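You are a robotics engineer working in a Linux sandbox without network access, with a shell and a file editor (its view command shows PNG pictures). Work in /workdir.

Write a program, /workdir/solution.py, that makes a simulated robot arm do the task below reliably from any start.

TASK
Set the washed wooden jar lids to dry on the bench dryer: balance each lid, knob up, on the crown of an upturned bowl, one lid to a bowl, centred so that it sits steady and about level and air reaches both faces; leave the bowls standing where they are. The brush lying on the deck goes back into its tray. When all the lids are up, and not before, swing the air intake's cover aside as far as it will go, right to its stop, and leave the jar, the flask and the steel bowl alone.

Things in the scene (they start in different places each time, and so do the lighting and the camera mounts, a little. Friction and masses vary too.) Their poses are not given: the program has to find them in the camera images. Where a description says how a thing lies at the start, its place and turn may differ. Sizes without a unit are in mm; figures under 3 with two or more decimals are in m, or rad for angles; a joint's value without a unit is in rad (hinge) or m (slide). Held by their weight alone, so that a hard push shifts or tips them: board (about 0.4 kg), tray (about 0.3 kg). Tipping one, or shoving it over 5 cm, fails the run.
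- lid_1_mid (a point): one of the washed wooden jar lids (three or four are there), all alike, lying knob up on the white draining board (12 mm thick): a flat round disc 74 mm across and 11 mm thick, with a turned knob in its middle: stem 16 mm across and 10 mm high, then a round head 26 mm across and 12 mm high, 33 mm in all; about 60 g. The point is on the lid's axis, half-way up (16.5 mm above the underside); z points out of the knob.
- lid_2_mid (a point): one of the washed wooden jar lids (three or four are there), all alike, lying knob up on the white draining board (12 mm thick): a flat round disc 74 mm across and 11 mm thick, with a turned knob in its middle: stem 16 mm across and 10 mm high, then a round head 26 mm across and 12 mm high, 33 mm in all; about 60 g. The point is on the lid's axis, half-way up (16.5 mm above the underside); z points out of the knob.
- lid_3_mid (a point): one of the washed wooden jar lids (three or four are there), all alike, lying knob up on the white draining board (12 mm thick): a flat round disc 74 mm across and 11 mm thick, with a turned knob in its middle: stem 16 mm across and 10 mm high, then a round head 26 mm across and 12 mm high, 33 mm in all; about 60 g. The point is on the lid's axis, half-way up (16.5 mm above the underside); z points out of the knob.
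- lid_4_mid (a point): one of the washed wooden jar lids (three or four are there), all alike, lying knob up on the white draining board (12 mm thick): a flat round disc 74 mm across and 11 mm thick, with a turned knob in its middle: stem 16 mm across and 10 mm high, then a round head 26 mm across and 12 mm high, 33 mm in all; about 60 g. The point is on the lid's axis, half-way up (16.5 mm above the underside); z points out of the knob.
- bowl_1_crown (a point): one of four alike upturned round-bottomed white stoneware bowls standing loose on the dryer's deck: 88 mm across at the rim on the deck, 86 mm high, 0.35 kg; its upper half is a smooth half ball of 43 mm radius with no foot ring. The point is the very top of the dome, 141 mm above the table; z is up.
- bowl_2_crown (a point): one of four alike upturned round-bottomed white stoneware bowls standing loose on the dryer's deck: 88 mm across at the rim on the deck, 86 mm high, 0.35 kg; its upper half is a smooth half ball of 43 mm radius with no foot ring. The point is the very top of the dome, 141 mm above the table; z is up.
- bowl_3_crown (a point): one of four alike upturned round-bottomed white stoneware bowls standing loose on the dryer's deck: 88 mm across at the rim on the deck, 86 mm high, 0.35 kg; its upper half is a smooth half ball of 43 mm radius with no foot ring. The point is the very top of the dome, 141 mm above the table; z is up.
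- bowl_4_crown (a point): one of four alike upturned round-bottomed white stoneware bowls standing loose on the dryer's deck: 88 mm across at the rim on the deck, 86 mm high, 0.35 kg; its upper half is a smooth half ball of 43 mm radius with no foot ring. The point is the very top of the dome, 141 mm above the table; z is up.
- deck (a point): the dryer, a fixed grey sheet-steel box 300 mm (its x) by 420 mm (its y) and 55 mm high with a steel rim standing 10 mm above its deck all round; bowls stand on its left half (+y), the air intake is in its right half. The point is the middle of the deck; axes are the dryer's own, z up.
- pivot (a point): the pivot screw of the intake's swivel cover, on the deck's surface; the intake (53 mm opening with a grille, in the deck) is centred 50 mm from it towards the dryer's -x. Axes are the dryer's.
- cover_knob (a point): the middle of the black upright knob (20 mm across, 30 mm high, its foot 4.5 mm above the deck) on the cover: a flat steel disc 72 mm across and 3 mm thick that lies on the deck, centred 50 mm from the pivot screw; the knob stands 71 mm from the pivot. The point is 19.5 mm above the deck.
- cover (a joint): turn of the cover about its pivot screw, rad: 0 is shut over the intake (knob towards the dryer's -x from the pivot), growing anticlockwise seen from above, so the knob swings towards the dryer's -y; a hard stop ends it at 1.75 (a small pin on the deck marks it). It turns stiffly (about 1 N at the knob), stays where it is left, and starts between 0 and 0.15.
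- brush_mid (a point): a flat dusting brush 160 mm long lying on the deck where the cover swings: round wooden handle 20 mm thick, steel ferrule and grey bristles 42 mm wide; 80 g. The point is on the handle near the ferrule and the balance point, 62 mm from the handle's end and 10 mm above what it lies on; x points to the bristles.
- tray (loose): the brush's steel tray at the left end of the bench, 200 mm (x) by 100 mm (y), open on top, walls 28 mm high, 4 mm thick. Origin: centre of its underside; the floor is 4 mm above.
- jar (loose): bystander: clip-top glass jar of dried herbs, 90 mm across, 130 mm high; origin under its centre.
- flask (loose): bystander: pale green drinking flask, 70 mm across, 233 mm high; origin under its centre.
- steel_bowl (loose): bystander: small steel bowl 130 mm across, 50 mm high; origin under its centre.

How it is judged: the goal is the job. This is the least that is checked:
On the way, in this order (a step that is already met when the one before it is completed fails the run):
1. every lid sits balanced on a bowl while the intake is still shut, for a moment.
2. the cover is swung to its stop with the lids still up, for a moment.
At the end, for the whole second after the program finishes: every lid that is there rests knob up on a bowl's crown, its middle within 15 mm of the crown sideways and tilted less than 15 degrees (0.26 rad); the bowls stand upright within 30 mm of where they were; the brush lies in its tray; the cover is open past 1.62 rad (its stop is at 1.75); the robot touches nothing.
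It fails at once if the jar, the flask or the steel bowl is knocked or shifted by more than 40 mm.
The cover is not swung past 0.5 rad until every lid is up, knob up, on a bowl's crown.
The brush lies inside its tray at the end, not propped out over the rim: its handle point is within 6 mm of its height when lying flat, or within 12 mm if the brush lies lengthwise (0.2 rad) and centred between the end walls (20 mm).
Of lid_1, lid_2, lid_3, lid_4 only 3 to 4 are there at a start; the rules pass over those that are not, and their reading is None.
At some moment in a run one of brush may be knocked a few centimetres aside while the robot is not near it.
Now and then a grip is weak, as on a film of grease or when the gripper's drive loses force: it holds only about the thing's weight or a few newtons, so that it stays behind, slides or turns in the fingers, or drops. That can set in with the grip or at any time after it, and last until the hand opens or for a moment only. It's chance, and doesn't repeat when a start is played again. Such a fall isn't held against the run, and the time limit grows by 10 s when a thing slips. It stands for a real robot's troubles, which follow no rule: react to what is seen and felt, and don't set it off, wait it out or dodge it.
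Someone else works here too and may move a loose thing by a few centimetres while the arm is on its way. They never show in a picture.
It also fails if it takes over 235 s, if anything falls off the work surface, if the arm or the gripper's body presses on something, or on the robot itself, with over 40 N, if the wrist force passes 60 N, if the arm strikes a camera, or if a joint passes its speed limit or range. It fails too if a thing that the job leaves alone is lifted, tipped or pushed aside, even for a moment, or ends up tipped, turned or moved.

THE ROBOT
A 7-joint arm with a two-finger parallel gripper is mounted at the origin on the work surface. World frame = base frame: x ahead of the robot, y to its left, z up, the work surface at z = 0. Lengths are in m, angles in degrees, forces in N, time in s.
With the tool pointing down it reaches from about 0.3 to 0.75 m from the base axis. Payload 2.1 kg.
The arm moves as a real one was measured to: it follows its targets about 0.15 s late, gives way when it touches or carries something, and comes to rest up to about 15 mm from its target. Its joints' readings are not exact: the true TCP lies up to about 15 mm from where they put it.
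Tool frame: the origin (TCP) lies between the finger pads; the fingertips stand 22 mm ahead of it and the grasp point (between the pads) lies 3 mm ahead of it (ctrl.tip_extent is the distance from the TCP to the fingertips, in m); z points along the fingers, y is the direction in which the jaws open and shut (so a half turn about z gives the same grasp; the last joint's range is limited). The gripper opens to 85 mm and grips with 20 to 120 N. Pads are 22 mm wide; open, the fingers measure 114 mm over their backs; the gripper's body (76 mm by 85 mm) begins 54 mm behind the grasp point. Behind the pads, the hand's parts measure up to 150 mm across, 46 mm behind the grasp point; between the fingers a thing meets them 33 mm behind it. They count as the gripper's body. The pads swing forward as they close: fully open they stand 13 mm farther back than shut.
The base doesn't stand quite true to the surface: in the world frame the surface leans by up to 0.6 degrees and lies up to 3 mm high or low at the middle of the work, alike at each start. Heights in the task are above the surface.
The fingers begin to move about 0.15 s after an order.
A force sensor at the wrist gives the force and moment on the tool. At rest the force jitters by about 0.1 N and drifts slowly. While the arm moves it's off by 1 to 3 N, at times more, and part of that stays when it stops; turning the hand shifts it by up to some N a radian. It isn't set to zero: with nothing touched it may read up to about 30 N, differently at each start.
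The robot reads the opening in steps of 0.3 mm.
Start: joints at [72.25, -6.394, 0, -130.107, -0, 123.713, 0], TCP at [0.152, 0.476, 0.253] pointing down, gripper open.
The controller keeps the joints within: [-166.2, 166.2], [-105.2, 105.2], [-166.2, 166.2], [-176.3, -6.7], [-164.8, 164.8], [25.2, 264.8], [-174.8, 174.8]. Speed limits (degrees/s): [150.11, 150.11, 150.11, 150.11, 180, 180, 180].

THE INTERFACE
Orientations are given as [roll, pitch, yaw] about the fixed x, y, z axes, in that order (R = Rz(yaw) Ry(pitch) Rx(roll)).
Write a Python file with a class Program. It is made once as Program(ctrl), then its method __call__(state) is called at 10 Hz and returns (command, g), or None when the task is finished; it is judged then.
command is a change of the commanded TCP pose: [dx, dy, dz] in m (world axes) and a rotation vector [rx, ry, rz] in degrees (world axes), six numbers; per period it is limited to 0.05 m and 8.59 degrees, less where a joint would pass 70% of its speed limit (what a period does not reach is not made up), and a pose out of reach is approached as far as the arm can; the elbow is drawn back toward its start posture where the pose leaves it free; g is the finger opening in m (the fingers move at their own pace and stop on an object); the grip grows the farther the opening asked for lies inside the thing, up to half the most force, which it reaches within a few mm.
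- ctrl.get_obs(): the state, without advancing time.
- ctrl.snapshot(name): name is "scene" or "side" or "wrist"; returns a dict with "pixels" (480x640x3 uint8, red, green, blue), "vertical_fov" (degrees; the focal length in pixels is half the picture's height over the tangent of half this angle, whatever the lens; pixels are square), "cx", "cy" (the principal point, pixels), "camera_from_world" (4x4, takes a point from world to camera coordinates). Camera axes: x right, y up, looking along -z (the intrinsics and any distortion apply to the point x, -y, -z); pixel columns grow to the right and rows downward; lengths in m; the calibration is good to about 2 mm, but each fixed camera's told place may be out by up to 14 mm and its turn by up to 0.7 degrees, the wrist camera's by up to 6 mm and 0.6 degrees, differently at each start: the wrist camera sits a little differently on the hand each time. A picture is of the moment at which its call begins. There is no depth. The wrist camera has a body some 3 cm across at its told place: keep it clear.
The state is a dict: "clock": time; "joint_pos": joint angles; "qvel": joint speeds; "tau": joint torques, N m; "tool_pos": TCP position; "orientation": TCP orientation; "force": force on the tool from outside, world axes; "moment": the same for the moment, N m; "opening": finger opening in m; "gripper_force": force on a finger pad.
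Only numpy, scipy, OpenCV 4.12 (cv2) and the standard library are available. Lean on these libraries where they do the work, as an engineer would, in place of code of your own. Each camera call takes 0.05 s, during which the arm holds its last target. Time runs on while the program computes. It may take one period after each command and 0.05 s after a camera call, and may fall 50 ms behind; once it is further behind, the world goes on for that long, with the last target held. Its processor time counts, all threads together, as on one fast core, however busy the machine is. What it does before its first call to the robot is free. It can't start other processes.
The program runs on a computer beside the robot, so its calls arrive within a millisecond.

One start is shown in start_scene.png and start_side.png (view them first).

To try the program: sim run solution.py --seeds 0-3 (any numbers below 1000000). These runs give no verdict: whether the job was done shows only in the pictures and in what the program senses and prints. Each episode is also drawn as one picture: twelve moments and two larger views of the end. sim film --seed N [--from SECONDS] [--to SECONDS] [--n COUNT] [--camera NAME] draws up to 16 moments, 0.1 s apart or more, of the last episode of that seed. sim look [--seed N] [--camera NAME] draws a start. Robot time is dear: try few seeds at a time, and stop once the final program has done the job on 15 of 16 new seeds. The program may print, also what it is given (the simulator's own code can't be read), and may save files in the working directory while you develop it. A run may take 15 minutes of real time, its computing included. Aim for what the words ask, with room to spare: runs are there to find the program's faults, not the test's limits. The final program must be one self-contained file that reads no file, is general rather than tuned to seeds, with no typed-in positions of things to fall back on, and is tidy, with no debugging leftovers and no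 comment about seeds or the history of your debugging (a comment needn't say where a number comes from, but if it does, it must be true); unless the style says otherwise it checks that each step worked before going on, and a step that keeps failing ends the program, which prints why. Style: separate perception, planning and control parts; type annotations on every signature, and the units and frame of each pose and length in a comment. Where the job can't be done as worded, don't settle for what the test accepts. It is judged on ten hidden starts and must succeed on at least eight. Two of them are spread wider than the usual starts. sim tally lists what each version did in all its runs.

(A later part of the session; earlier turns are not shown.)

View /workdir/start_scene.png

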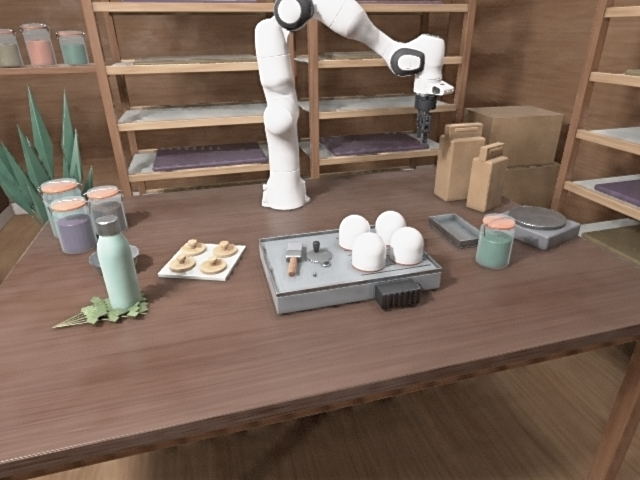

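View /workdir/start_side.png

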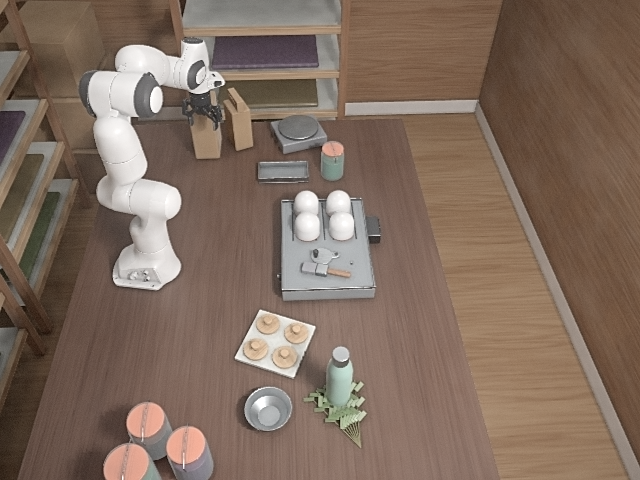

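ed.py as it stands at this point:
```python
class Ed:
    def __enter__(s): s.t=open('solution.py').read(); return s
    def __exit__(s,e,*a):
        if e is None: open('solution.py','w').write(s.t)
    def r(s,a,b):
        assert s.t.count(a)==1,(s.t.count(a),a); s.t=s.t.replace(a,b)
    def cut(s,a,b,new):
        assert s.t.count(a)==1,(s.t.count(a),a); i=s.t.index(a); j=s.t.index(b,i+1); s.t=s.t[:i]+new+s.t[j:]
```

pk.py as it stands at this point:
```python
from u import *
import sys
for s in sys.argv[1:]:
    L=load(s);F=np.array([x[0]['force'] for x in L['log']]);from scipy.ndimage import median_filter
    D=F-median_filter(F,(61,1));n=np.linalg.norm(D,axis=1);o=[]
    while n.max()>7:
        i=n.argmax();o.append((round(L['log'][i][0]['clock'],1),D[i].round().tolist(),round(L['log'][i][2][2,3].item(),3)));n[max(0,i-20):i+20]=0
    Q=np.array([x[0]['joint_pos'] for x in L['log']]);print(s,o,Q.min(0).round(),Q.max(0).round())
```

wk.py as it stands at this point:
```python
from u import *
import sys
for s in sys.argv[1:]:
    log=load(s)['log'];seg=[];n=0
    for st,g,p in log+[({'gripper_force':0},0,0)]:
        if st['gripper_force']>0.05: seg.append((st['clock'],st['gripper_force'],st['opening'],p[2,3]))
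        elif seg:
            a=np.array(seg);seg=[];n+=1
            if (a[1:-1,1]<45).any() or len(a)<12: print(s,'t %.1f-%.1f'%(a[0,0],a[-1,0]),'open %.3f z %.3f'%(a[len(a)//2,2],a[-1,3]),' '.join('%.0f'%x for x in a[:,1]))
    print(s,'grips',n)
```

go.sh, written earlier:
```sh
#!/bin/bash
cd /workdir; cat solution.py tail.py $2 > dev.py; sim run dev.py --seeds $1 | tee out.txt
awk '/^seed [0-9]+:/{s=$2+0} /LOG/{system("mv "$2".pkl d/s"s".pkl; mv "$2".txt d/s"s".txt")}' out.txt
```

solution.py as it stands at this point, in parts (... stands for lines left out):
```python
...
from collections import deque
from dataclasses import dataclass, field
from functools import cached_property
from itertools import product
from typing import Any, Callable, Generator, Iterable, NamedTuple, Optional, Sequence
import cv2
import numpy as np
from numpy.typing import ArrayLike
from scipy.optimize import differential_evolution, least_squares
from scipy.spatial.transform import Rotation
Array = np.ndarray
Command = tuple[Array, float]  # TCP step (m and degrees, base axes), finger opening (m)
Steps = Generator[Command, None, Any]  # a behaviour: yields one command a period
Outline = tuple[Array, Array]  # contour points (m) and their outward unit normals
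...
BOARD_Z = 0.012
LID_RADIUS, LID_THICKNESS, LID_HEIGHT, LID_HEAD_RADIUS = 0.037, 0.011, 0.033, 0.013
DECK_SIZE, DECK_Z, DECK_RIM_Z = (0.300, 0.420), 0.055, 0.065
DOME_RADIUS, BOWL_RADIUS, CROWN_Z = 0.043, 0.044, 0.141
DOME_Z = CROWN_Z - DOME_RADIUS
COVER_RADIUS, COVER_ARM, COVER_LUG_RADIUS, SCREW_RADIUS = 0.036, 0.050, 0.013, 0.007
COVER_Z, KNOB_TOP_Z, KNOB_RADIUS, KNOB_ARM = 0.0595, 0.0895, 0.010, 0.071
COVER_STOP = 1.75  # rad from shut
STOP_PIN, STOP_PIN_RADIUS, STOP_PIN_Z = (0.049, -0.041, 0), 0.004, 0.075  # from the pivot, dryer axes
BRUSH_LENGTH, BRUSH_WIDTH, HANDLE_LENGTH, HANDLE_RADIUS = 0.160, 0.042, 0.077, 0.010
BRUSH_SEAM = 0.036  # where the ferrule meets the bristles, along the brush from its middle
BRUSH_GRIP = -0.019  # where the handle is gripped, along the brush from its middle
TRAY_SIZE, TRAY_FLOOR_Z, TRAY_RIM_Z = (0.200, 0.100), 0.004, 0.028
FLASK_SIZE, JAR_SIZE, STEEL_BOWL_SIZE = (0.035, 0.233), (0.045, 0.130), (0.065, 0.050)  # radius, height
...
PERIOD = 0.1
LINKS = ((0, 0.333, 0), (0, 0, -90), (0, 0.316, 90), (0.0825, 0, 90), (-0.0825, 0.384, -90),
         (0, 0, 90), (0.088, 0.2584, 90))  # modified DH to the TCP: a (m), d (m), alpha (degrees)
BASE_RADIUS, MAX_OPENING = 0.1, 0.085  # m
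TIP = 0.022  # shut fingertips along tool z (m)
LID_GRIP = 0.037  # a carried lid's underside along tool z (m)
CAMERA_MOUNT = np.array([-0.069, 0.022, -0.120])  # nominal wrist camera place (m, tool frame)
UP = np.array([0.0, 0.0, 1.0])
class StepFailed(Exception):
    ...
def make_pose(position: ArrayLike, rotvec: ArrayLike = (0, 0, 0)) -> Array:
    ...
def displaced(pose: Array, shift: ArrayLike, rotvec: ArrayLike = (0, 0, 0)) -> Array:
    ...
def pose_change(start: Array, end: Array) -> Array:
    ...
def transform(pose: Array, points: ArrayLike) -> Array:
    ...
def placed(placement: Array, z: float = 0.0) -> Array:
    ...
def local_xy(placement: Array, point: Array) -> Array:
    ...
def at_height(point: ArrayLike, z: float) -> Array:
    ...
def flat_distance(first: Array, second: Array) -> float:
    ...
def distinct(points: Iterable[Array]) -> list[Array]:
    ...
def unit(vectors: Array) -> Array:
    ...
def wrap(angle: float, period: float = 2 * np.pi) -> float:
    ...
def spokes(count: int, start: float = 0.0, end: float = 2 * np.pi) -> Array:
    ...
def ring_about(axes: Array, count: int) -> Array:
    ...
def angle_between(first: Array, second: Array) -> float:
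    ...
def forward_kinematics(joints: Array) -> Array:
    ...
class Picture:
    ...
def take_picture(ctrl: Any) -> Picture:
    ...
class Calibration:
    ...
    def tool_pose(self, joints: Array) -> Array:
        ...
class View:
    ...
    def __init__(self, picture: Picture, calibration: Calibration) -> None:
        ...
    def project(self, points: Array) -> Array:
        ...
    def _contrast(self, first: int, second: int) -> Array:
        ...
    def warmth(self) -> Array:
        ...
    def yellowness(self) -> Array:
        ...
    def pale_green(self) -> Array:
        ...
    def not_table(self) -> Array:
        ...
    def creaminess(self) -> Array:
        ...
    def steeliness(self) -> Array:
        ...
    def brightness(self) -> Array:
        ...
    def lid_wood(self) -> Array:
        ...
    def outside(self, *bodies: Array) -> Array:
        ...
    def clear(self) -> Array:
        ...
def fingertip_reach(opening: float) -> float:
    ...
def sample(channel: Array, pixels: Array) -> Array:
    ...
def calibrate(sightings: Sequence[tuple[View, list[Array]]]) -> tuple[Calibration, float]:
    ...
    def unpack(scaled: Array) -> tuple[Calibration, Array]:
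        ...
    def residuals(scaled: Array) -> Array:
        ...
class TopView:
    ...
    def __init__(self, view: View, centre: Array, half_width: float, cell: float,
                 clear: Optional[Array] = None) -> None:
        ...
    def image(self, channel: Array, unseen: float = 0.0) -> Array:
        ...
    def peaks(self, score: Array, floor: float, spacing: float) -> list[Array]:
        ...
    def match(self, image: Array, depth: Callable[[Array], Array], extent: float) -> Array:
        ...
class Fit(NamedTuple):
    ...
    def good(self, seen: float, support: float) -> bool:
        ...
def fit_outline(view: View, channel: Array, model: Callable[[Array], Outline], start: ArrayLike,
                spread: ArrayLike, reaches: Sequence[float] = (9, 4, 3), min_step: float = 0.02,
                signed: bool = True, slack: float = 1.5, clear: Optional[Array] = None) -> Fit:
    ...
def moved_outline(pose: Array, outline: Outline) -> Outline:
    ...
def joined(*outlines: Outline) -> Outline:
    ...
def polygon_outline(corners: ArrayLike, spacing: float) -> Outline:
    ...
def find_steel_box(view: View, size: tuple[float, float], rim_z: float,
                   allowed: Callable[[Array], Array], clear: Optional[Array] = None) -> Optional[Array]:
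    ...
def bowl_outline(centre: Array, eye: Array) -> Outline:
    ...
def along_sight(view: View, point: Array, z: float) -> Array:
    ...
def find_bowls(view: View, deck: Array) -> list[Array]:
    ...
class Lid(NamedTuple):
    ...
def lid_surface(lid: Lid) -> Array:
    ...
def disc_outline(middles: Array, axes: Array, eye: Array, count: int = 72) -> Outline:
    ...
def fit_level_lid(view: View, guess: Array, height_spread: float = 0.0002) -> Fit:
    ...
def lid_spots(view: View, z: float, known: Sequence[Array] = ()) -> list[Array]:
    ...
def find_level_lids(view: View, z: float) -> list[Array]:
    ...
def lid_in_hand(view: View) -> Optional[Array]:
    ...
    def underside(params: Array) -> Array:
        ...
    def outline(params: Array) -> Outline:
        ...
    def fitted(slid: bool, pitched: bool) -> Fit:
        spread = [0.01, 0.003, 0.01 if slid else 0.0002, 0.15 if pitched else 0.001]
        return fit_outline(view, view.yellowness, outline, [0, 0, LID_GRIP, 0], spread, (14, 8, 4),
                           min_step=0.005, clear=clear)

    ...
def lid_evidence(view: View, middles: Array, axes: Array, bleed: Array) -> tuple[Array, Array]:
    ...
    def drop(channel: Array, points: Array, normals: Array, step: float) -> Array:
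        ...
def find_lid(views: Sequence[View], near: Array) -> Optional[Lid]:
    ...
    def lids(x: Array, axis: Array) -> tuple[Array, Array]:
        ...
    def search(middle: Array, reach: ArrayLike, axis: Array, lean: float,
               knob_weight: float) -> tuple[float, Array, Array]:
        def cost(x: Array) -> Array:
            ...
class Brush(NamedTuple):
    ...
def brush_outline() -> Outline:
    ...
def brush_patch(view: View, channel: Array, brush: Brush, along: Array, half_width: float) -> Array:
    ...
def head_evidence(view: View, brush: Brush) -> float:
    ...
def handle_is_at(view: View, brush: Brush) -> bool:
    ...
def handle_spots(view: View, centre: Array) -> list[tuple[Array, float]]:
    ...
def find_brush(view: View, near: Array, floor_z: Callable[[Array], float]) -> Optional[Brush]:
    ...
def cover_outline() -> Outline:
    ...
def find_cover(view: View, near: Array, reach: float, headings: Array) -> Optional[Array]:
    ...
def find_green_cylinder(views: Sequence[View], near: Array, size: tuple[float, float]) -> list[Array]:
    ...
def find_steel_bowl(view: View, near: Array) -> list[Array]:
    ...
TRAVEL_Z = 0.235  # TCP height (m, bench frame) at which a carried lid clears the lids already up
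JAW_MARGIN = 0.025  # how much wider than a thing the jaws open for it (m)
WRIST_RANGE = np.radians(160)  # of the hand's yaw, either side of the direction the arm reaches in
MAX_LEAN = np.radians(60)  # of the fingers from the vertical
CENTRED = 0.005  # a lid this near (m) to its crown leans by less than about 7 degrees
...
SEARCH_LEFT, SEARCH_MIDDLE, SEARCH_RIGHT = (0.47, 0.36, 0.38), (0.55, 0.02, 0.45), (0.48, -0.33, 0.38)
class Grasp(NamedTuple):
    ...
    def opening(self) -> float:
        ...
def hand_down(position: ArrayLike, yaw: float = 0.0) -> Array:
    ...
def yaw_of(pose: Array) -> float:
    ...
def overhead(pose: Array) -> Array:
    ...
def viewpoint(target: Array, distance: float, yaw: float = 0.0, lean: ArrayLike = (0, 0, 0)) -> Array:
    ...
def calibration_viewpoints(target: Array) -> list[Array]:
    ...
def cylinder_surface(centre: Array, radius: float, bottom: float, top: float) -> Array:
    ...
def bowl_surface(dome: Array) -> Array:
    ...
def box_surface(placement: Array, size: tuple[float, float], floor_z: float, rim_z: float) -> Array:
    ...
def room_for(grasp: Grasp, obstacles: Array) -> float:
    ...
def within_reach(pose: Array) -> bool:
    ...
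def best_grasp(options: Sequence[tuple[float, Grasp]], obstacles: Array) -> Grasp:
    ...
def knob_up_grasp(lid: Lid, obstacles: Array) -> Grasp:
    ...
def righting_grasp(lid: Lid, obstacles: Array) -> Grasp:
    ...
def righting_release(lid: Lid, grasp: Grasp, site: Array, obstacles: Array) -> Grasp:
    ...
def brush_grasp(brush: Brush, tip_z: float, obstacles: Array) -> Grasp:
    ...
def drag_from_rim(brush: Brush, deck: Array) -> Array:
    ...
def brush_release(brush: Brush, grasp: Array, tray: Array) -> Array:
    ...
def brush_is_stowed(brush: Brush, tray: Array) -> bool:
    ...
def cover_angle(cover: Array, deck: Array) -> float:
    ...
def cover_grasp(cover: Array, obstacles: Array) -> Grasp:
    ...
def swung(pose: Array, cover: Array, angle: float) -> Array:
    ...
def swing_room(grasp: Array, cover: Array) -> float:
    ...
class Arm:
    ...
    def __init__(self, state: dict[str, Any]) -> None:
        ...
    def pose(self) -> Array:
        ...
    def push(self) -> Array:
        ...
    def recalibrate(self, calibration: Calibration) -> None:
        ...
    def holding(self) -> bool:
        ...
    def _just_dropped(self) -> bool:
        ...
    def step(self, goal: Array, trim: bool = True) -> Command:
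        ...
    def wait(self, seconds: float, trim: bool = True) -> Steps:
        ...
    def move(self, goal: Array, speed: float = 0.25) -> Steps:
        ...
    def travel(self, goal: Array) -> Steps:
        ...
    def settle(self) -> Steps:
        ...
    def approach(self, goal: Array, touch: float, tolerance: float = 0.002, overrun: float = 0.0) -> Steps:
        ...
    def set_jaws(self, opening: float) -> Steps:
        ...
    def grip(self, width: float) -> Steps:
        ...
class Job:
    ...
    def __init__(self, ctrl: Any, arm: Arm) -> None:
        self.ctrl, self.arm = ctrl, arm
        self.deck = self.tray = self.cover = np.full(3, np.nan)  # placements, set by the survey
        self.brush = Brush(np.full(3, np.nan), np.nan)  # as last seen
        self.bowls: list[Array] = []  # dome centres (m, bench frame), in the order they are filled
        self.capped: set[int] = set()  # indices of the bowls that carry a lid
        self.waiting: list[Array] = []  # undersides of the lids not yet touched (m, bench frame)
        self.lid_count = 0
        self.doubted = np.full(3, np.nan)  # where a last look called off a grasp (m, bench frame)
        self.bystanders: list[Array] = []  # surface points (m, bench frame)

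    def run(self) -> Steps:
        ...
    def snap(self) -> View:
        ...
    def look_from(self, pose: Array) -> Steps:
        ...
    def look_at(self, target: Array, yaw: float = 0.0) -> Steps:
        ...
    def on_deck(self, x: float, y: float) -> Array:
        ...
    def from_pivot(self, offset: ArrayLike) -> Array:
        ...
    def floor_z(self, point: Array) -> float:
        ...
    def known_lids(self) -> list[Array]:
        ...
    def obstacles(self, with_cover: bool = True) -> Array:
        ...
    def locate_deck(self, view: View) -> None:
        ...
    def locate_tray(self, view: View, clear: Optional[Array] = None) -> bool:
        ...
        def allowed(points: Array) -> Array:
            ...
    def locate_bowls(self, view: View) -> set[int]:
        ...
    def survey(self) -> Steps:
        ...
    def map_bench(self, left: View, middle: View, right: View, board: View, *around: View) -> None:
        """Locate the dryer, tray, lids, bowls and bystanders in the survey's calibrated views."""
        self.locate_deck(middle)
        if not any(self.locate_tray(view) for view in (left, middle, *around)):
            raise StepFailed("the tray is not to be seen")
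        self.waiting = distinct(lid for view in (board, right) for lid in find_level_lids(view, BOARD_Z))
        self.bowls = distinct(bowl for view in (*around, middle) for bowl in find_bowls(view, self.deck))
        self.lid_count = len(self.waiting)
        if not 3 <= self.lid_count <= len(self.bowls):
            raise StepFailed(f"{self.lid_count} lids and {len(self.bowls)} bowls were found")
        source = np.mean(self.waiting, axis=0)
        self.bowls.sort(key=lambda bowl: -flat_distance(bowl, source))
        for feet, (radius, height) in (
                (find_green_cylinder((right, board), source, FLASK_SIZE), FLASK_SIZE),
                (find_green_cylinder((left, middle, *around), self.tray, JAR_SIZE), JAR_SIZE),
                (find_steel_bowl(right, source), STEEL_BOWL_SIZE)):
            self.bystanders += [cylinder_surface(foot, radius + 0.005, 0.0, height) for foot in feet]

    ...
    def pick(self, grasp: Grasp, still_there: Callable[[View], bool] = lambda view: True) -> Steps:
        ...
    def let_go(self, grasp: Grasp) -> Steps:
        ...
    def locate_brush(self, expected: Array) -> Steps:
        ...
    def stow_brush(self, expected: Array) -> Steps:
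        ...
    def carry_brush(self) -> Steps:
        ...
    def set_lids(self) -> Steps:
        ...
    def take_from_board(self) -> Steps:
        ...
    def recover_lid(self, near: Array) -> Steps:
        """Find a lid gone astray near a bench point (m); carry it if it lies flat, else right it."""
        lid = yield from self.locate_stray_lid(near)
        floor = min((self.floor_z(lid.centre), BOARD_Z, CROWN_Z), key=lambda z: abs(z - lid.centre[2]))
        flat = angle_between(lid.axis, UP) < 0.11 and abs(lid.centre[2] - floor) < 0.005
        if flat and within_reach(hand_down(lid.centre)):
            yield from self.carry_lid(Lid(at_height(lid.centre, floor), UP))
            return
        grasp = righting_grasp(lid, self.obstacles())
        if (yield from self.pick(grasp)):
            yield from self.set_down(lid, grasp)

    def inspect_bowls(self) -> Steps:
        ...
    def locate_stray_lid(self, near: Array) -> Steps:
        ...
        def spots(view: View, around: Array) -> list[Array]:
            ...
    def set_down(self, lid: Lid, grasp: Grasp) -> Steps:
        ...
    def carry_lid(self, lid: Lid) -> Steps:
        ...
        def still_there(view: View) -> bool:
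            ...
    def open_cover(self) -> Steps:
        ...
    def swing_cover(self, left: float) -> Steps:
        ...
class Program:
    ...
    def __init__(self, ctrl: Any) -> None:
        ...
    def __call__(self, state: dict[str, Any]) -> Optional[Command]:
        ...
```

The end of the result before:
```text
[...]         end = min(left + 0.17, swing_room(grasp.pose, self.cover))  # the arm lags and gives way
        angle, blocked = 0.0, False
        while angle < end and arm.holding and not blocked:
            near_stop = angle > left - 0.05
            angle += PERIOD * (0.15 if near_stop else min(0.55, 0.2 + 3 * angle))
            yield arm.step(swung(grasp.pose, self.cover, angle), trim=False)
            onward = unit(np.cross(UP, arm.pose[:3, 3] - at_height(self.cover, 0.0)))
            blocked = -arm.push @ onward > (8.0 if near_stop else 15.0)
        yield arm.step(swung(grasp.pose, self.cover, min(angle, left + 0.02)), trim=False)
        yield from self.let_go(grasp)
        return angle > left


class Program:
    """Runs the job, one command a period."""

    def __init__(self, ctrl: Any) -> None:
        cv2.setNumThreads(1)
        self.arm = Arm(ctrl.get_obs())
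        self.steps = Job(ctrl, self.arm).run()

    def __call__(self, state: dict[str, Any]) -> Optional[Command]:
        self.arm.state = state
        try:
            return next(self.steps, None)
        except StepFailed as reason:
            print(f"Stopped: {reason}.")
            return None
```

```bash
cd /workdir && sed -n 328,512p solution.py; cat tail.py st.py
```

```text
    def __init__(self, view: View, centre: Array, half_width: float, cell: float,
                 clear: Optional[Array] = None) -> None:
        """centre is a bench point (m) on the plane; half_width and cell are in m."""
        steps = np.arange(-half_width, half_width, cell)
        x, y = np.meshgrid(centre[0] + steps, centre[1] + steps)
        self.cell = cell
        self.points = np.dstack([x, y, np.full_like(x, centre[2])])  # m, bench frame
        self.pixels = view.project(self.points)
        self.clear = sample(view.clear if clear is None else clear, self.pixels) > 0.99

    def image(self, channel: Array, unseen: float = 0.0) -> Array:
        return np.where(self.clear, sample(channel, self.pixels), np.float32(unseen))

    def peaks(self, score: Array, floor: float, spacing: float) -> list[Array]:
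        """Bench points (m) of the score's maxima above a floor, best first, spacing (m) apart."""
        score, found = score.copy(), []
        while len(found) < 10:
            _, best, _, (column, row) = cv2.minMaxLoc(score)
            if best <= floor:
                break
            found.append(self.points[row, column])
            cv2.circle(score, (column, row), int(spacing / self.cell), floor - 1, -1)
        return found

    def match(self, image: Array, depth: Callable[[Array], Array], extent: float) -> Array:
        """How much the image drops across a shape's border, wherever the shape is centred.

        depth gives how far (m) xy offsets lie inside the shape, which reaches to extent (m).
        """
        band = 0.012
        count = int((extent + band) / self.cell) + 1
        steps = np.arange(-count, count + 1) * self.cell
        inside = depth(np.dstack(np.meshgrid(steps, steps)))
        inner, outer = (inside >= 0) & (inside < band), (inside < 0) & (inside > -band)
        return cv2.filter2D(image, -1, inner / inner.sum() - outer / outer.sum())


class Fit(NamedTuple):
    params: Array
    seen: float  # share of the outline that is in view
    support: float  # share of the part in view that lies on an edge

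    def good(self, seen: float, support: float) -> bool:
        return self.seen >= seen and self.support >= support


def fit_outline(view: View, channel: Array, model: Callable[[Array], Outline], start: ArrayLike,
                spread: ArrayLike, reaches: Sequence[float] = (9, 4, 3), min_step: float = 0.02,
                signed: bool = True, slack: float = 1.5, clear: Optional[Array] = None) -> Fit:
    """Adjust a model's parameters until its outline (m, bench frame) lies on the image's edges.

    Edges are drops of the channel going outward (any step if not signed), sought within each
    reach (pixels) in turn. spread is how far each parameter may plausibly lie from its start.
    An outline point within slack (pixels) of its edge counts as support.
    """
    start, spread = np.asarray(start, float), np.asarray(spread, float)
    clear = view.clear if clear is None else clear
    fit = Fit(start, 0.0, 0.0)
    for reach in reaches:
        points, outward = model(fit.params)
        pixels = view.project(points)
        normals = unit(view.project(points + 1e-3 * outward) - pixels)
        offsets = np.arange(-reach - 1, reach + 1.01, 0.25)
        rays = pixels[:, None] + offsets[:, None] * normals[:, None]
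        seen = sample(clear, rays).min(axis=1) > 0.99
        profiles = cv2.GaussianBlur(sample(channel, rays), (9, 1), 2)
        drops = profiles[:, :-8] - profiles[:, 8:]
        drops = drops if signed else np.linalg.norm(np.atleast_3d(drops), axis=2)
        usable = seen & (drops.max(axis=1) > min_step)
        if usable.sum() < 8:
            return Fit(fit.params, float(seen.mean()), 0.0)
        edges = offsets[4:-4][drops.argmax(axis=1)][usable]
        slopes = np.array([((view.project(model(fit.params + nudge)[0]) - pixels) * normals).sum(1)
                           for nudge in np.diag(spread * 1e-6)]).T[usable] / 1e-6
        so_far = (fit.params - start) / spread
        change, weights = np.zeros(len(start)), np.ones(len(edges))
        for _ in range(12):  # Cauchy weights on the edges only, so that the prior always holds
            change = np.linalg.solve((slopes.T * weights) @ slopes + np.eye(len(start)),
                                     (slopes.T * weights) @ edges - so_far)
            misses = slopes @ change - edges
            weights = 1 / (1 + (5 * misses / reach) ** 2)
        fit = Fit(fit.params + change * spread, float(seen.mean()),
                  float((np.abs(misses) < slack).sum() / seen.sum()))
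    return fit


def moved_outline(pose: Array, outline: Outline) -> Outline:
    """An outline (m) of the pose's own frame, expressed in its parent frame."""
    return transform(pose, outline[0]), outline[1] @ pose[:3, :3].T


def joined(*outlines: Outline) -> Outline:
    return np.vstack([o[0] for o in outlines]), np.vstack([o[1] for o in outlines])


def polygon_outline(corners: ArrayLike, spacing: float) -> Outline:
    """Outline of an anticlockwise polygon (m) in its own xy plane, a point every spacing (m)."""
    corners = np.pad(np.asarray(corners), ((0, 0), (0, 1)))
    sides = []
    for first, second in zip(corners, np.roll(corners, -1, axis=0)):
        count = max(1, int(np.linalg.norm(second - first) / spacing))
        sides.append((np.linspace(first, second, count + 2)[1:-1],
                      np.tile(np.cross(unit(second - first), UP), (count, 1))))
    return joined(*sides)


# ======================================================================================
# Perception: the things of the task
# ======================================================================================

def find_steel_box(view: View, size: tuple[float, float], rim_z: float,
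                   allowed: Callable[[Array], Array], clear: Optional[Array] = None) -> Optional[Array]:
    """Placement of a steel rectangle (size in m) whose rim is at height rim_z (m).

    allowed tells which bench points (m) may be its centre; clear masks what else blocks the view.
    """
    half = np.array(size) / 2
    top = TopView(view, at_height(view.tool[:3, 3], rim_z), 0.2 + half.max(), 0.004, clear)
    steel = top.image(view.not_table, unseen=0.4)
    permitted = allowed(top.points)
    guesses = []
    for heading in np.radians(np.arange(-90, 90, 3)):
        axes = placed(np.array([0, 0, heading]))[:2, :2]
        score = top.match(steel, lambda xy: (half - np.abs(xy @ axes)).min(axis=2), np.hypot(*half))
        _, best, _, (column, row) = cv2.minMaxLoc(score * permitted)
        guesses.append((best, *top.points[row, column, :2], heading))
    rim = polygon_outline(half * [[1, -1], [1, 1], [-1, 1], [-1, -1]], half.sum() / 40)
    fit = fit_outline(view, view.steeliness, lambda p: moved_outline(placed(p, p[3]), rim),
                      [*max(guesses)[1:], rim_z], [0.02, 0.02, 0.1, 0.004], (12, 6, 3), clear=clear)
    return fit.params[:3] if fit.good(0.25, 0.5) else None


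def bowl_outline(centre: Array, eye: Array) -> Outline:
    """Silhouette of a bowl with its dome centred at a bench point (m), seen from eye."""
    sight = unit(centre - eye)
    sine = DOME_RADIUS / np.linalg.norm(centre - eye)
    normals = ring_about(sight, 90) * np.sqrt(1 - sine ** 2) - sight * sine
    on_dome, level = normals[:, 2:] > 0, unit(normals * [1, 1, 0])
    foot = BOWL_RADIUS * level - UP * (DOME_Z - DECK_Z)
    return centre + np.where(on_dome, DOME_RADIUS * normals, foot), np.where(on_dome, normals, level)


def along_sight(view: View, point: Array, z: float) -> Array:
    """Where the line of sight through a bench point (m) reaches height z (m)."""
    return view.eye + (point - view.eye) * (z - view.eye[2]) / (point[2] - view.eye[2])


def find_bowls(view: View, deck: Array) -> list[Array]:
    """Dome centres (m, bench frame) of the bare bowls in plain view on the deck (a placement)."""
    top = TopView(view, at_height(deck, DOME_Z), 0.3, 0.003)
    score = top.match(top.image(view.creaminess, unseen=0.5),
                      lambda xy: DOME_RADIUS - np.linalg.norm(xy, axis=2), DOME_RADIUS)
    clear = view.clear * (1 - cv2.dilate(cv2.erode(view.lid_wood, np.ones((5, 5))), np.ones((9, 9))))
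    bowls: list[Array] = []
    for guess in top.peaks(score, 0.04, 0.06):
        if np.all(np.abs(local_xy(deck, guess)) < np.array(DECK_SIZE) / 2):
            fit = fit_outline(view, view.creaminess, lambda p: bowl_outline(p, view.eye), guess,
                              [0.02] * 3, clear=clear)
            centre = along_sight(view, fit.params, DOME_Z)
            bare = sample(clear, view.project(at_height(centre, CROWN_Z)[None, None])).item() > 0.5
            if bare and fit.good(0.65, 0.55) and abs(fit.params[2] - DOME_Z) < 0.03:
                bowls.append(centre)
    return distinct(bowls)


class Lid(NamedTuple):
    centre: Array  # middle of the underside (m, bench frame)
    axis: Array  # unit vector out of the knob (bench frame)


def lid_surface(lid: Lid) -> Array:
    """Points (m, bench frame) that span a lid's disc and the top of its knob."""
    rings = [(radius, z) for radius in (LID_RADIUS, 0.028, 0.019) for z in (0, LID_THICKNESS)]
    return np.vstack([lid.centre + z * lid.axis + radius * ring_about(lid.axis, 24)
                      for radius, z in (*rings, (LID_HEAD_RADIUS, LID_HEIGHT))])


def disc_outline(middles: Array, axes: Array, eye: Array, count: int = 72) -> Outline:
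    """Silhouettes, seen from eye, of lid discs with the given middles and axes (m, bench frame)."""
    normals = ring_about(axes, count)
    middles, axes = middles[..., None, :], axes[..., None, :]
    points = middles + (LID_RADIUS - 0.0004) * normals  # the silhouette shows slightly undersize
    side = -np.sign(np.sum((eye - points) * normals, -1) * np.sum((eye - middles) * axes, -1))
    return points + side[..., None] * axes * LID_THICKNESS / 2, normals


# ---------------- development logging ----------------
import pickle, time, traceback, inspect
np.set_printoptions(precision=4,suppress=True,linewidth=220)
_L=dict(pics=[],log=[],txt=[]); _P=[None]
def _say(*a): _L['txt'].append(f"{_P[0].arm.state['clock']:.1f} #{len(_L['pics'])-1} "+' '.join(map(str,a)).replace('array','').replace('np.float64','').replace('\n',''))
_tp=take_picture
def take_picture(c):
    p=_tp(c); _L['pics'].append(dict(p.__dict__)); return p
_depth=[0]
def _wrap(f):
    if inspect.isgeneratorfunction(f):
        def g(*a,**k):
            r=yield from f(*a,**k); A=_P[0].arm
            _say(f.__name__,'->',r,'| at',A.pose[:3,3],'err',(pose_change(A.goal,A.pose)*1e3).round(1),'open',round(A.state['opening'],4)); return r
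    else:
        def g(*a,**k):
            t=time.process_time();_depth[0]+=1;r=f(*a,**k);_depth[0]-=1
            if not _depth[0]:
                _say(f.__name__,r,f'{time.process_time()-t:.2f}s')
                if f.__name__ in('fit_level_lid','fit_bowl'): _L['txt'][-1]+=f' d={((r.params-a[1])*1e3).round(1)}'
            return r
    return g
for _n in [n for n in list(globals()) if n.startswith('find_') or n in('calibrate','fit_level_lid','lid_in_hand','handle_is_at','righting_grasp','righting_release')]: globals()[_n]=_wrap(globals()[_n])
for _n,_f in list(vars(Job).items()):
    if inspect.isgeneratorfunction(_f) and not _n.startswith('look'): setattr(Job,_n,_wrap(_f))
for _n in('approach','grip'): setattr(Arm,_n,_wrap(getattr(Arm,_n)))
_ji=Job.__init__
def _j(s,*a): _ji(s,*a); _P.append(s)
Job.__init__=_j
_Base=Program
class Program(_Base):
    def __call__(s,st):
        _P[0]=s
        try: r=_Base.__call__(s,st)
        except Exception: print(traceback.format_exc()); r=None
        _L['log'].append((st,s.arm.goal,s.arm.pose))
        if r is None or st['clock']>232:
            _L['cal']=dict(s.arm.calibration.__dict__); J=_P[-1]
            _L['job']={k:getattr(J,k) for k in('deck','tray','cover','bowls')}
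            n=f'd/r{time.time_ns()//1000%10**10}'; pickle.dump(_L,open(n+'.pkl','wb')); open(n+'.txt','w').write('\n'.join(_L['txt'])+'\n'); print('LOG',n,'cover',round(cover_angle(J.cover,J.deck),3)); return None
        return r
from u import *
import sys,re
for s in sys.argv[1:]:
    L=load(s);T=L['txt'];B=np.array(L['job']['bowls']);print('seed',s,'cal',[t[-30:] for t in T if 'calibrate' in t],L['job']['deck'],L['job']['tray'])
    for i,t in enumerate(T):
        if 'carry_lid -> True' in t and 'approach' in T[i-1]: print('   bowl',T[i-3].split('d=')[-1],'lid',T[i-2].split('d=')[-1],T[i-1])
    k=[int(t.split()[1][1:]) for t in T if 'inspect_bowls' in t]
    if k:
        print('   offsets',[((l-B[np.linalg.norm(B-l,axis=1).argmin()])[:2]*1e3).round(1).tolist() for l in S.find_level_lids(L['v'][k[-1]],S.CROWN_Z)])
```

```bash
cd /workdir && cat > e9.py <<'E'
from ed import Ed
with Ed() as e:
    e.r("""                           min_step=0.005, clear=clear)""","""                           min_step=0.005, slack=3.0, clear=clear)""")
    e.r("""        self.lid_count = 0
""","""        self.board = np.full(3, np.nan)  # middle of where the lids started (m, bench frame)
        self.lid_count = 0
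""")
    e.r("""        source = np.mean(self.waiting, axis=0)
        self.bowls.sort(key=lambda bowl: -flat_distance(bowl, source))""","""        self.board = np.mean(self.waiting, axis=0)
        self.bowls.sort(key=lambda bowl: -flat_distance(bowl, self.board))""")
    e.r("(right, board), source, FLASK","(right, board), self.board, FLASK")
    e.r("find_steel_bowl(right, source)","find_steel_bowl(right, self.board)")
    e.cut("        floor = min((self.floor_z(lid.centre), BOARD_Z","        grasp = righting_grasp(lid, self.obstacles())",
"""        floors = [CROWN_Z, self.floor_z(lid.centre)]
        if flat_distance(lid.centre, self.board) < 0.12:
            floors.insert(0, BOARD_Z)
        floors = [z for z in floors if -0.009 < lid.centre[2] - z < 0.006]  # the fitted height errs low
        if floors and angle_between(lid.axis, UP) < 0.11 and within_reach(hand_down(lid.centre)):
            yield from self.carry_lid(Lid(at_height(lid.centre, floors[0]), UP))
            return
""")
E
python3 e9.py; awk 'length>110{print FILENAME":"NR}' solution.py
python3 - <<'E'
import re,ast
t=open('/workdir/solution.py').read(); tr=ast.parse(t)
names=set()
for n in ast.walk(tr):
    if isinstance(n,(ast.FunctionDef,ast.ClassDef)): names.add(n.name)
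    if isinstance(n,ast.Name) and isinstance(n.ctx,ast.Store): names.add(n.id)
    if isinstance(n,ast.alias): names.add(n.asname or n.name)
    if isinstance(n,ast.FunctionDef):
        if n.returns is None or any(a.annotation is None and a.arg!='self' for a in n.args.args): print('unann',n.name)
print([n for n in names if len(re.findall(r'\b'+n+r'\b',t))<2])
E
cp solution.py v3.py; ./go.sh 300-303; python3 st.py 300 301 302 303 | grep -v "   bowl"; python3 pk.py 300 301 302 303; python3 wk.py 300 301 302 303
```

```text
['__call__', 'Program']
seed 300: ran (127.61 s, 1.76 s of it while the program computed)
  peaks (forces smoothed over 0.04 s; joint_speed as a share of its limit): {'wrist_N': 11.84, 'joint_speed': 0.54}; upsets: ['tray was moved 15 mm at 26.9 s']
  printed:
    Done: 4 lids are up, the brush is in its tray, the cover is at its stop.
    LOG d/r234476659 cover 1.748
seed 301: ran (134.34 s, 1.89 s of it while the program computed)
  peaks (forces smoothed over 0.04 s; joint_speed as a share of its limit): {'wrist_N': 13.03, 'joint_speed': 0.53}; upsets: ['tray was moved 23 mm at 26.1 s']
  printed:
    Done: 4 lids are up, the brush is in its tray, the cover is at its stop.
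    LOG d/r239048771 cover 1.743
seed 302: ran (138.67 s, 1.97 s of it while the program computed)
  peaks (forces smoothed over 0.04 s; joint_speed as a share of its limit): {'wrist_N': 13.15, 'joint_speed': 0.5}; upsets: ['tray was moved 35 mm at 28.3 s']
  printed:
    Done: 4 lids are up, the brush is in its tray, the cover is at its stop.
    LOG d/r240952763 cover 1.76
seed 303: ran (128.05 s, 1.8 s of it while the program computed)
  peaks (forces smoothed over 0.04 s; joint_speed as a share of its limit): {'wrist_N': 11.21, 'joint_speed': 0.49}; upsets: ['brush knocked at 50.0 s']
  printed:
    Done: 4 lids are up, the brush is in its tray, the cover is at its stop.
    LOG d/r251776810 cover 1.757
seed 300 drawn, picture: /workdir/pics/film_39_300.png
seed 301 drawn, picture: /workdir/pics/film_39_301.png
seed 302 drawn, picture: /workdir/pics/film_39_302.png
seed 303 drawn, picture: /workdir/pics/film_39_303.png
4 run
seed 300 cal [')), 0.09316041363688043) 0.28s'] [ 0.5652  0.0317 -0.053 ] [ 0.362   0.3806 -0.0129]
   offsets [[-0.6, -0.5], [-1.0, -0.3], [-0.4, 0.9], [-0.4, 0.4]]
seed 301 cal [')), 0.11635411202890111) 0.32s'] [0.55   0.0093 0.0814] [0.5378 0.3442 0.0017]
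   offsets [[-1.7, 0.6], [-1.5, -0.2], [-1.1, -0.5], [-1.0, -0.5]]
seed 302 cal ['])), 0.1300319209219083) 0.31s'] [0.5707 0.0427 0.0109] [0.4949 0.4211 0.0904]
   offsets [[-2.0, 0.1], [-1.4, 0.5], [-1.5, -0.1], [-1.5, 1.4]]
seed 303 cal [')), 0.12839174067394765) 0.35s'] [ 0.5383  0.0236 -0.0489] [ 0.3575  0.4322 -0.0617]
   offsets [[-2.1, 0.4], [-2.2, 1.2], [-1.7, -0.1], [-1.1, -0.1]]
300 [] [ -42.  -19.  -32. -140.  -17.   93. -154.] [ 72.  32.  22. -78.  19. 155.  58.]
301 [(125.7, [-9.0, -2.0, 4.0], 0.095)] [ -36.  -25.  -20. -142.  -18.   93. -160.] [ 72.  44.  18. -82.  18. 147.  55.]
302 [(129.6, [-8.0, -3.0, 4.0], 0.095)] [ -36.  -17.  -22. -137.  -17.   93. -160.] [ 72.  39.  20. -71.  19. 153.  59.]
303 [] [ -41.  -26.  -31. -143.  -17.   93. -156.] [ 72.  35.  29. -89.  18. 152.  60.]
300 grips 6
301 t 32.5-32.5 open 0.045 z 0.032 0
301 grips 8
302 t 63.4-71.2 open 0.025 z 0.174 59 59 29 21 21 21 21 21 21 21 21 21 21 21 21 21 21 21 21 21 21 21 21 21 21 21 21 21 21 21 21 21 21 21 21 21 21 21 21 21 21 21 21 21 21 21 21 21 21 21 21 21 21 21 21 21 21 21 21 21 21 21 21 21 21 21 21 21 21 21 21 21 21 21 21 21 21 21
302 grips 7
303 grips 6
```

View /workdir/pics/film_39_303.png

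```bash
cd /workdir && grep -n -i brush d/s303.txt d/s301.txt| cut -c1-220; python3 -c "
import cv2;print(cv2.imread('pics/film_39_303.png').shape)"
```

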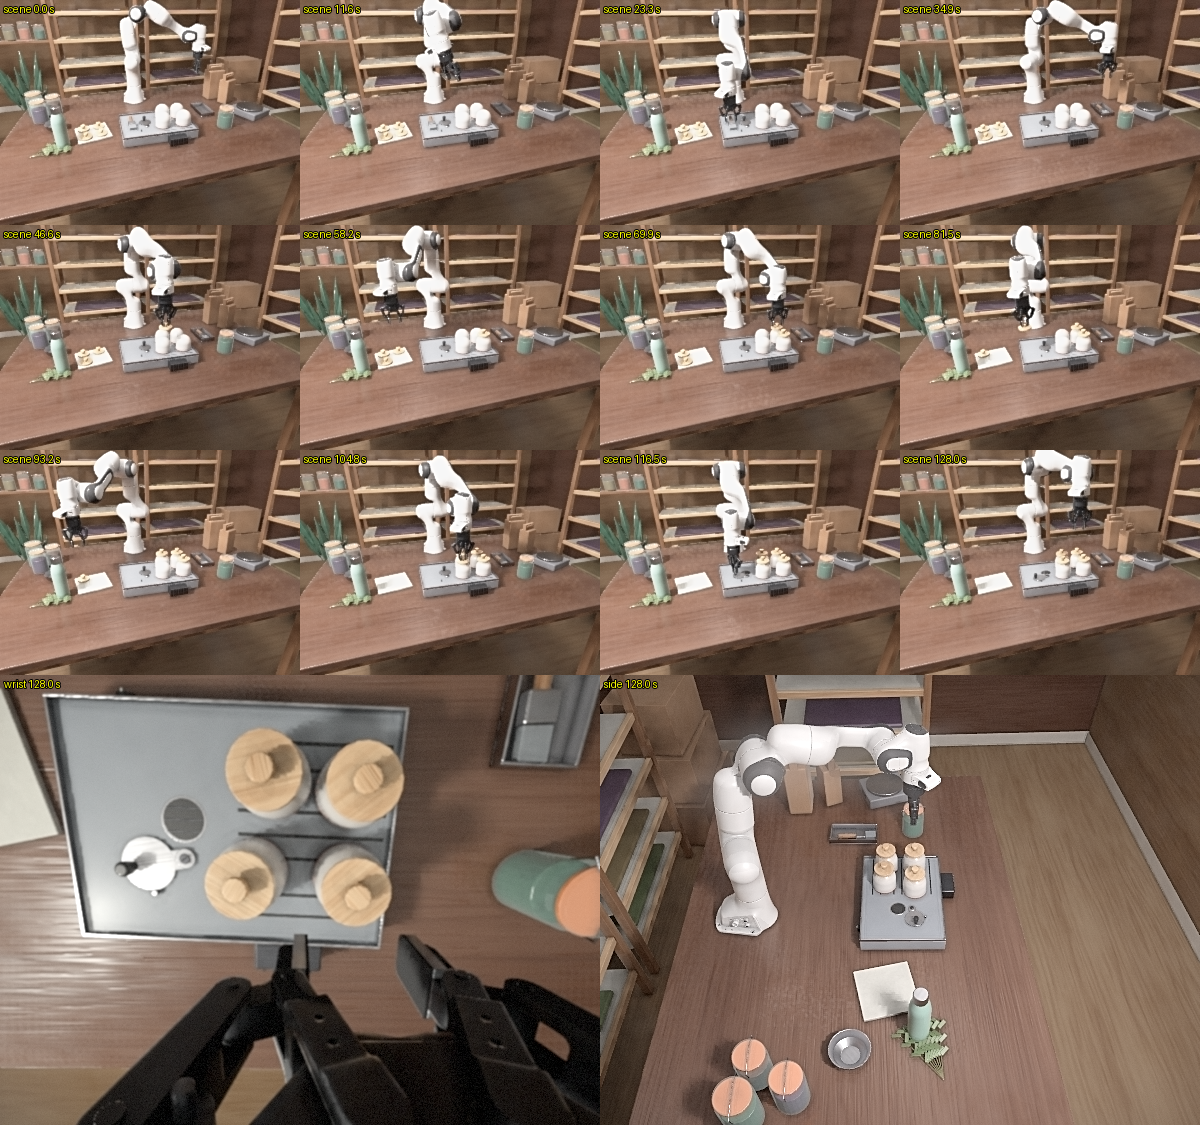

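```text
d/s303.txt:28:18.9 #9 find_brush Brush(placement=([ 0.512 , -0.1198,  6.2063]), z=(0.065886635923887)) 0.04s
d/s303.txt:29:18.9 #9 locate_brush -> None | at [ 0.5795 -0.0615  0.3241] err [ 4.6 -2.2 -0.9 -9.   1.7  4.8] open 0.0854
d/s303.txt:38:33.2 #12 carry_brush -> None | at [0.344  0.442  0.0464] err [  6.5   8.4  -8.3  26.2 -18.8   0.6] open 0.0451
d/s303.txt:40:35.5 #13 find_brush Brush(placement=([0.3594, 0.4338, 6.2356]), z=(0.013837685786629441)) 0.03s
d/s303.txt:41:35.5 #13 locate_brush -> None | at [0.3851 0.4635 0.2724] err [-0.7 -0.5 -1.6 -5.2  0.1  1.2] open 0.0451
d/s303.txt:42:35.5 #13 stow_brush -> None | at [0.3851 0.4635 0.2724] err [-0.7 -0.5 -1.6 -5.2  0.1  1.2] open 0.0451
d/s303.txt:109:124.6 #33 find_brush Brush(placement=([0.3765, 0.4195, 6.2739]), z=(0.014041182077239544)) 0.03s
d/s303.txt:110:124.6 #33 locate_brush -> None | at [0.3942 0.4566 0.2745] err [ -3.6   1.4   0.5  16.   -2.3 -16. ] open 0.0451
d/s303.txt:111:124.6 #33 stow_brush -> None | at [0.3942 0.4566 0.2745] err [ -3.6   1.4   0.5  16.   -2.3 -16. ] open 0.0451
d/s301.txt:28:18.9 #9 find_brush Brush(placement=([ 0.5697, -0.1274,  6.2378]), z=(0.06482930746842458)) 0.02s
d/s301.txt:29:18.9 #9 locate_brush -> None | at [ 0.5978 -0.075   0.325 ] err [ -2.4  -1.6   0.  -10.3 -30.9   3.8] open 0.0854
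d/s301.txt:38:32.7 #12 carry_brush -> None | at [0.5279 0.3505 0.0461] err [  9.    5.9  -8.8  17.8 -26.1   0.5] open 0.0451
d/s301.txt:40:35.0 #13 find_brush Brush(placement=([0.5372, 0.3488, 0.0728]), z=(0.014711385576805371)) 0.04s
d/s301.txt:41:35.0 #13 locate_brush -> None | at [0.5699 0.3723 0.2721] err [ 0.3 -0.1 -1.9 -4.3  4.  -1.5] open 0.0451
d/s301.txt:42:35.0 #13 stow_brush -> None | at [0.5699 0.3723 0.2721] err [ 0.3 -0.1 -1.9 -4.3  4.  -1.5] open 0.0451
d/s301.txt:115:131.1 #35 find_brush Brush(placement=([0.5375, 0.3486, 0.0826]), z=(0.014628569964618322)) 0.03s
d/s301.txt:116:131.1 #35 locate_brush -> None | at [0.5789 0.3649 0.2747] err [ -0.8  -1.4   0.7  16.8 -13.2  -3.6] open 0.0451
d/s301.txt:117:131.1 #35 stow_brush -> None | at [0.5789 0.3649 0.2747] err [ -0.8  -1.4   0.7  16.8 -13.2  -3.6] open 0.0451
(1125, 1200, 3)
```

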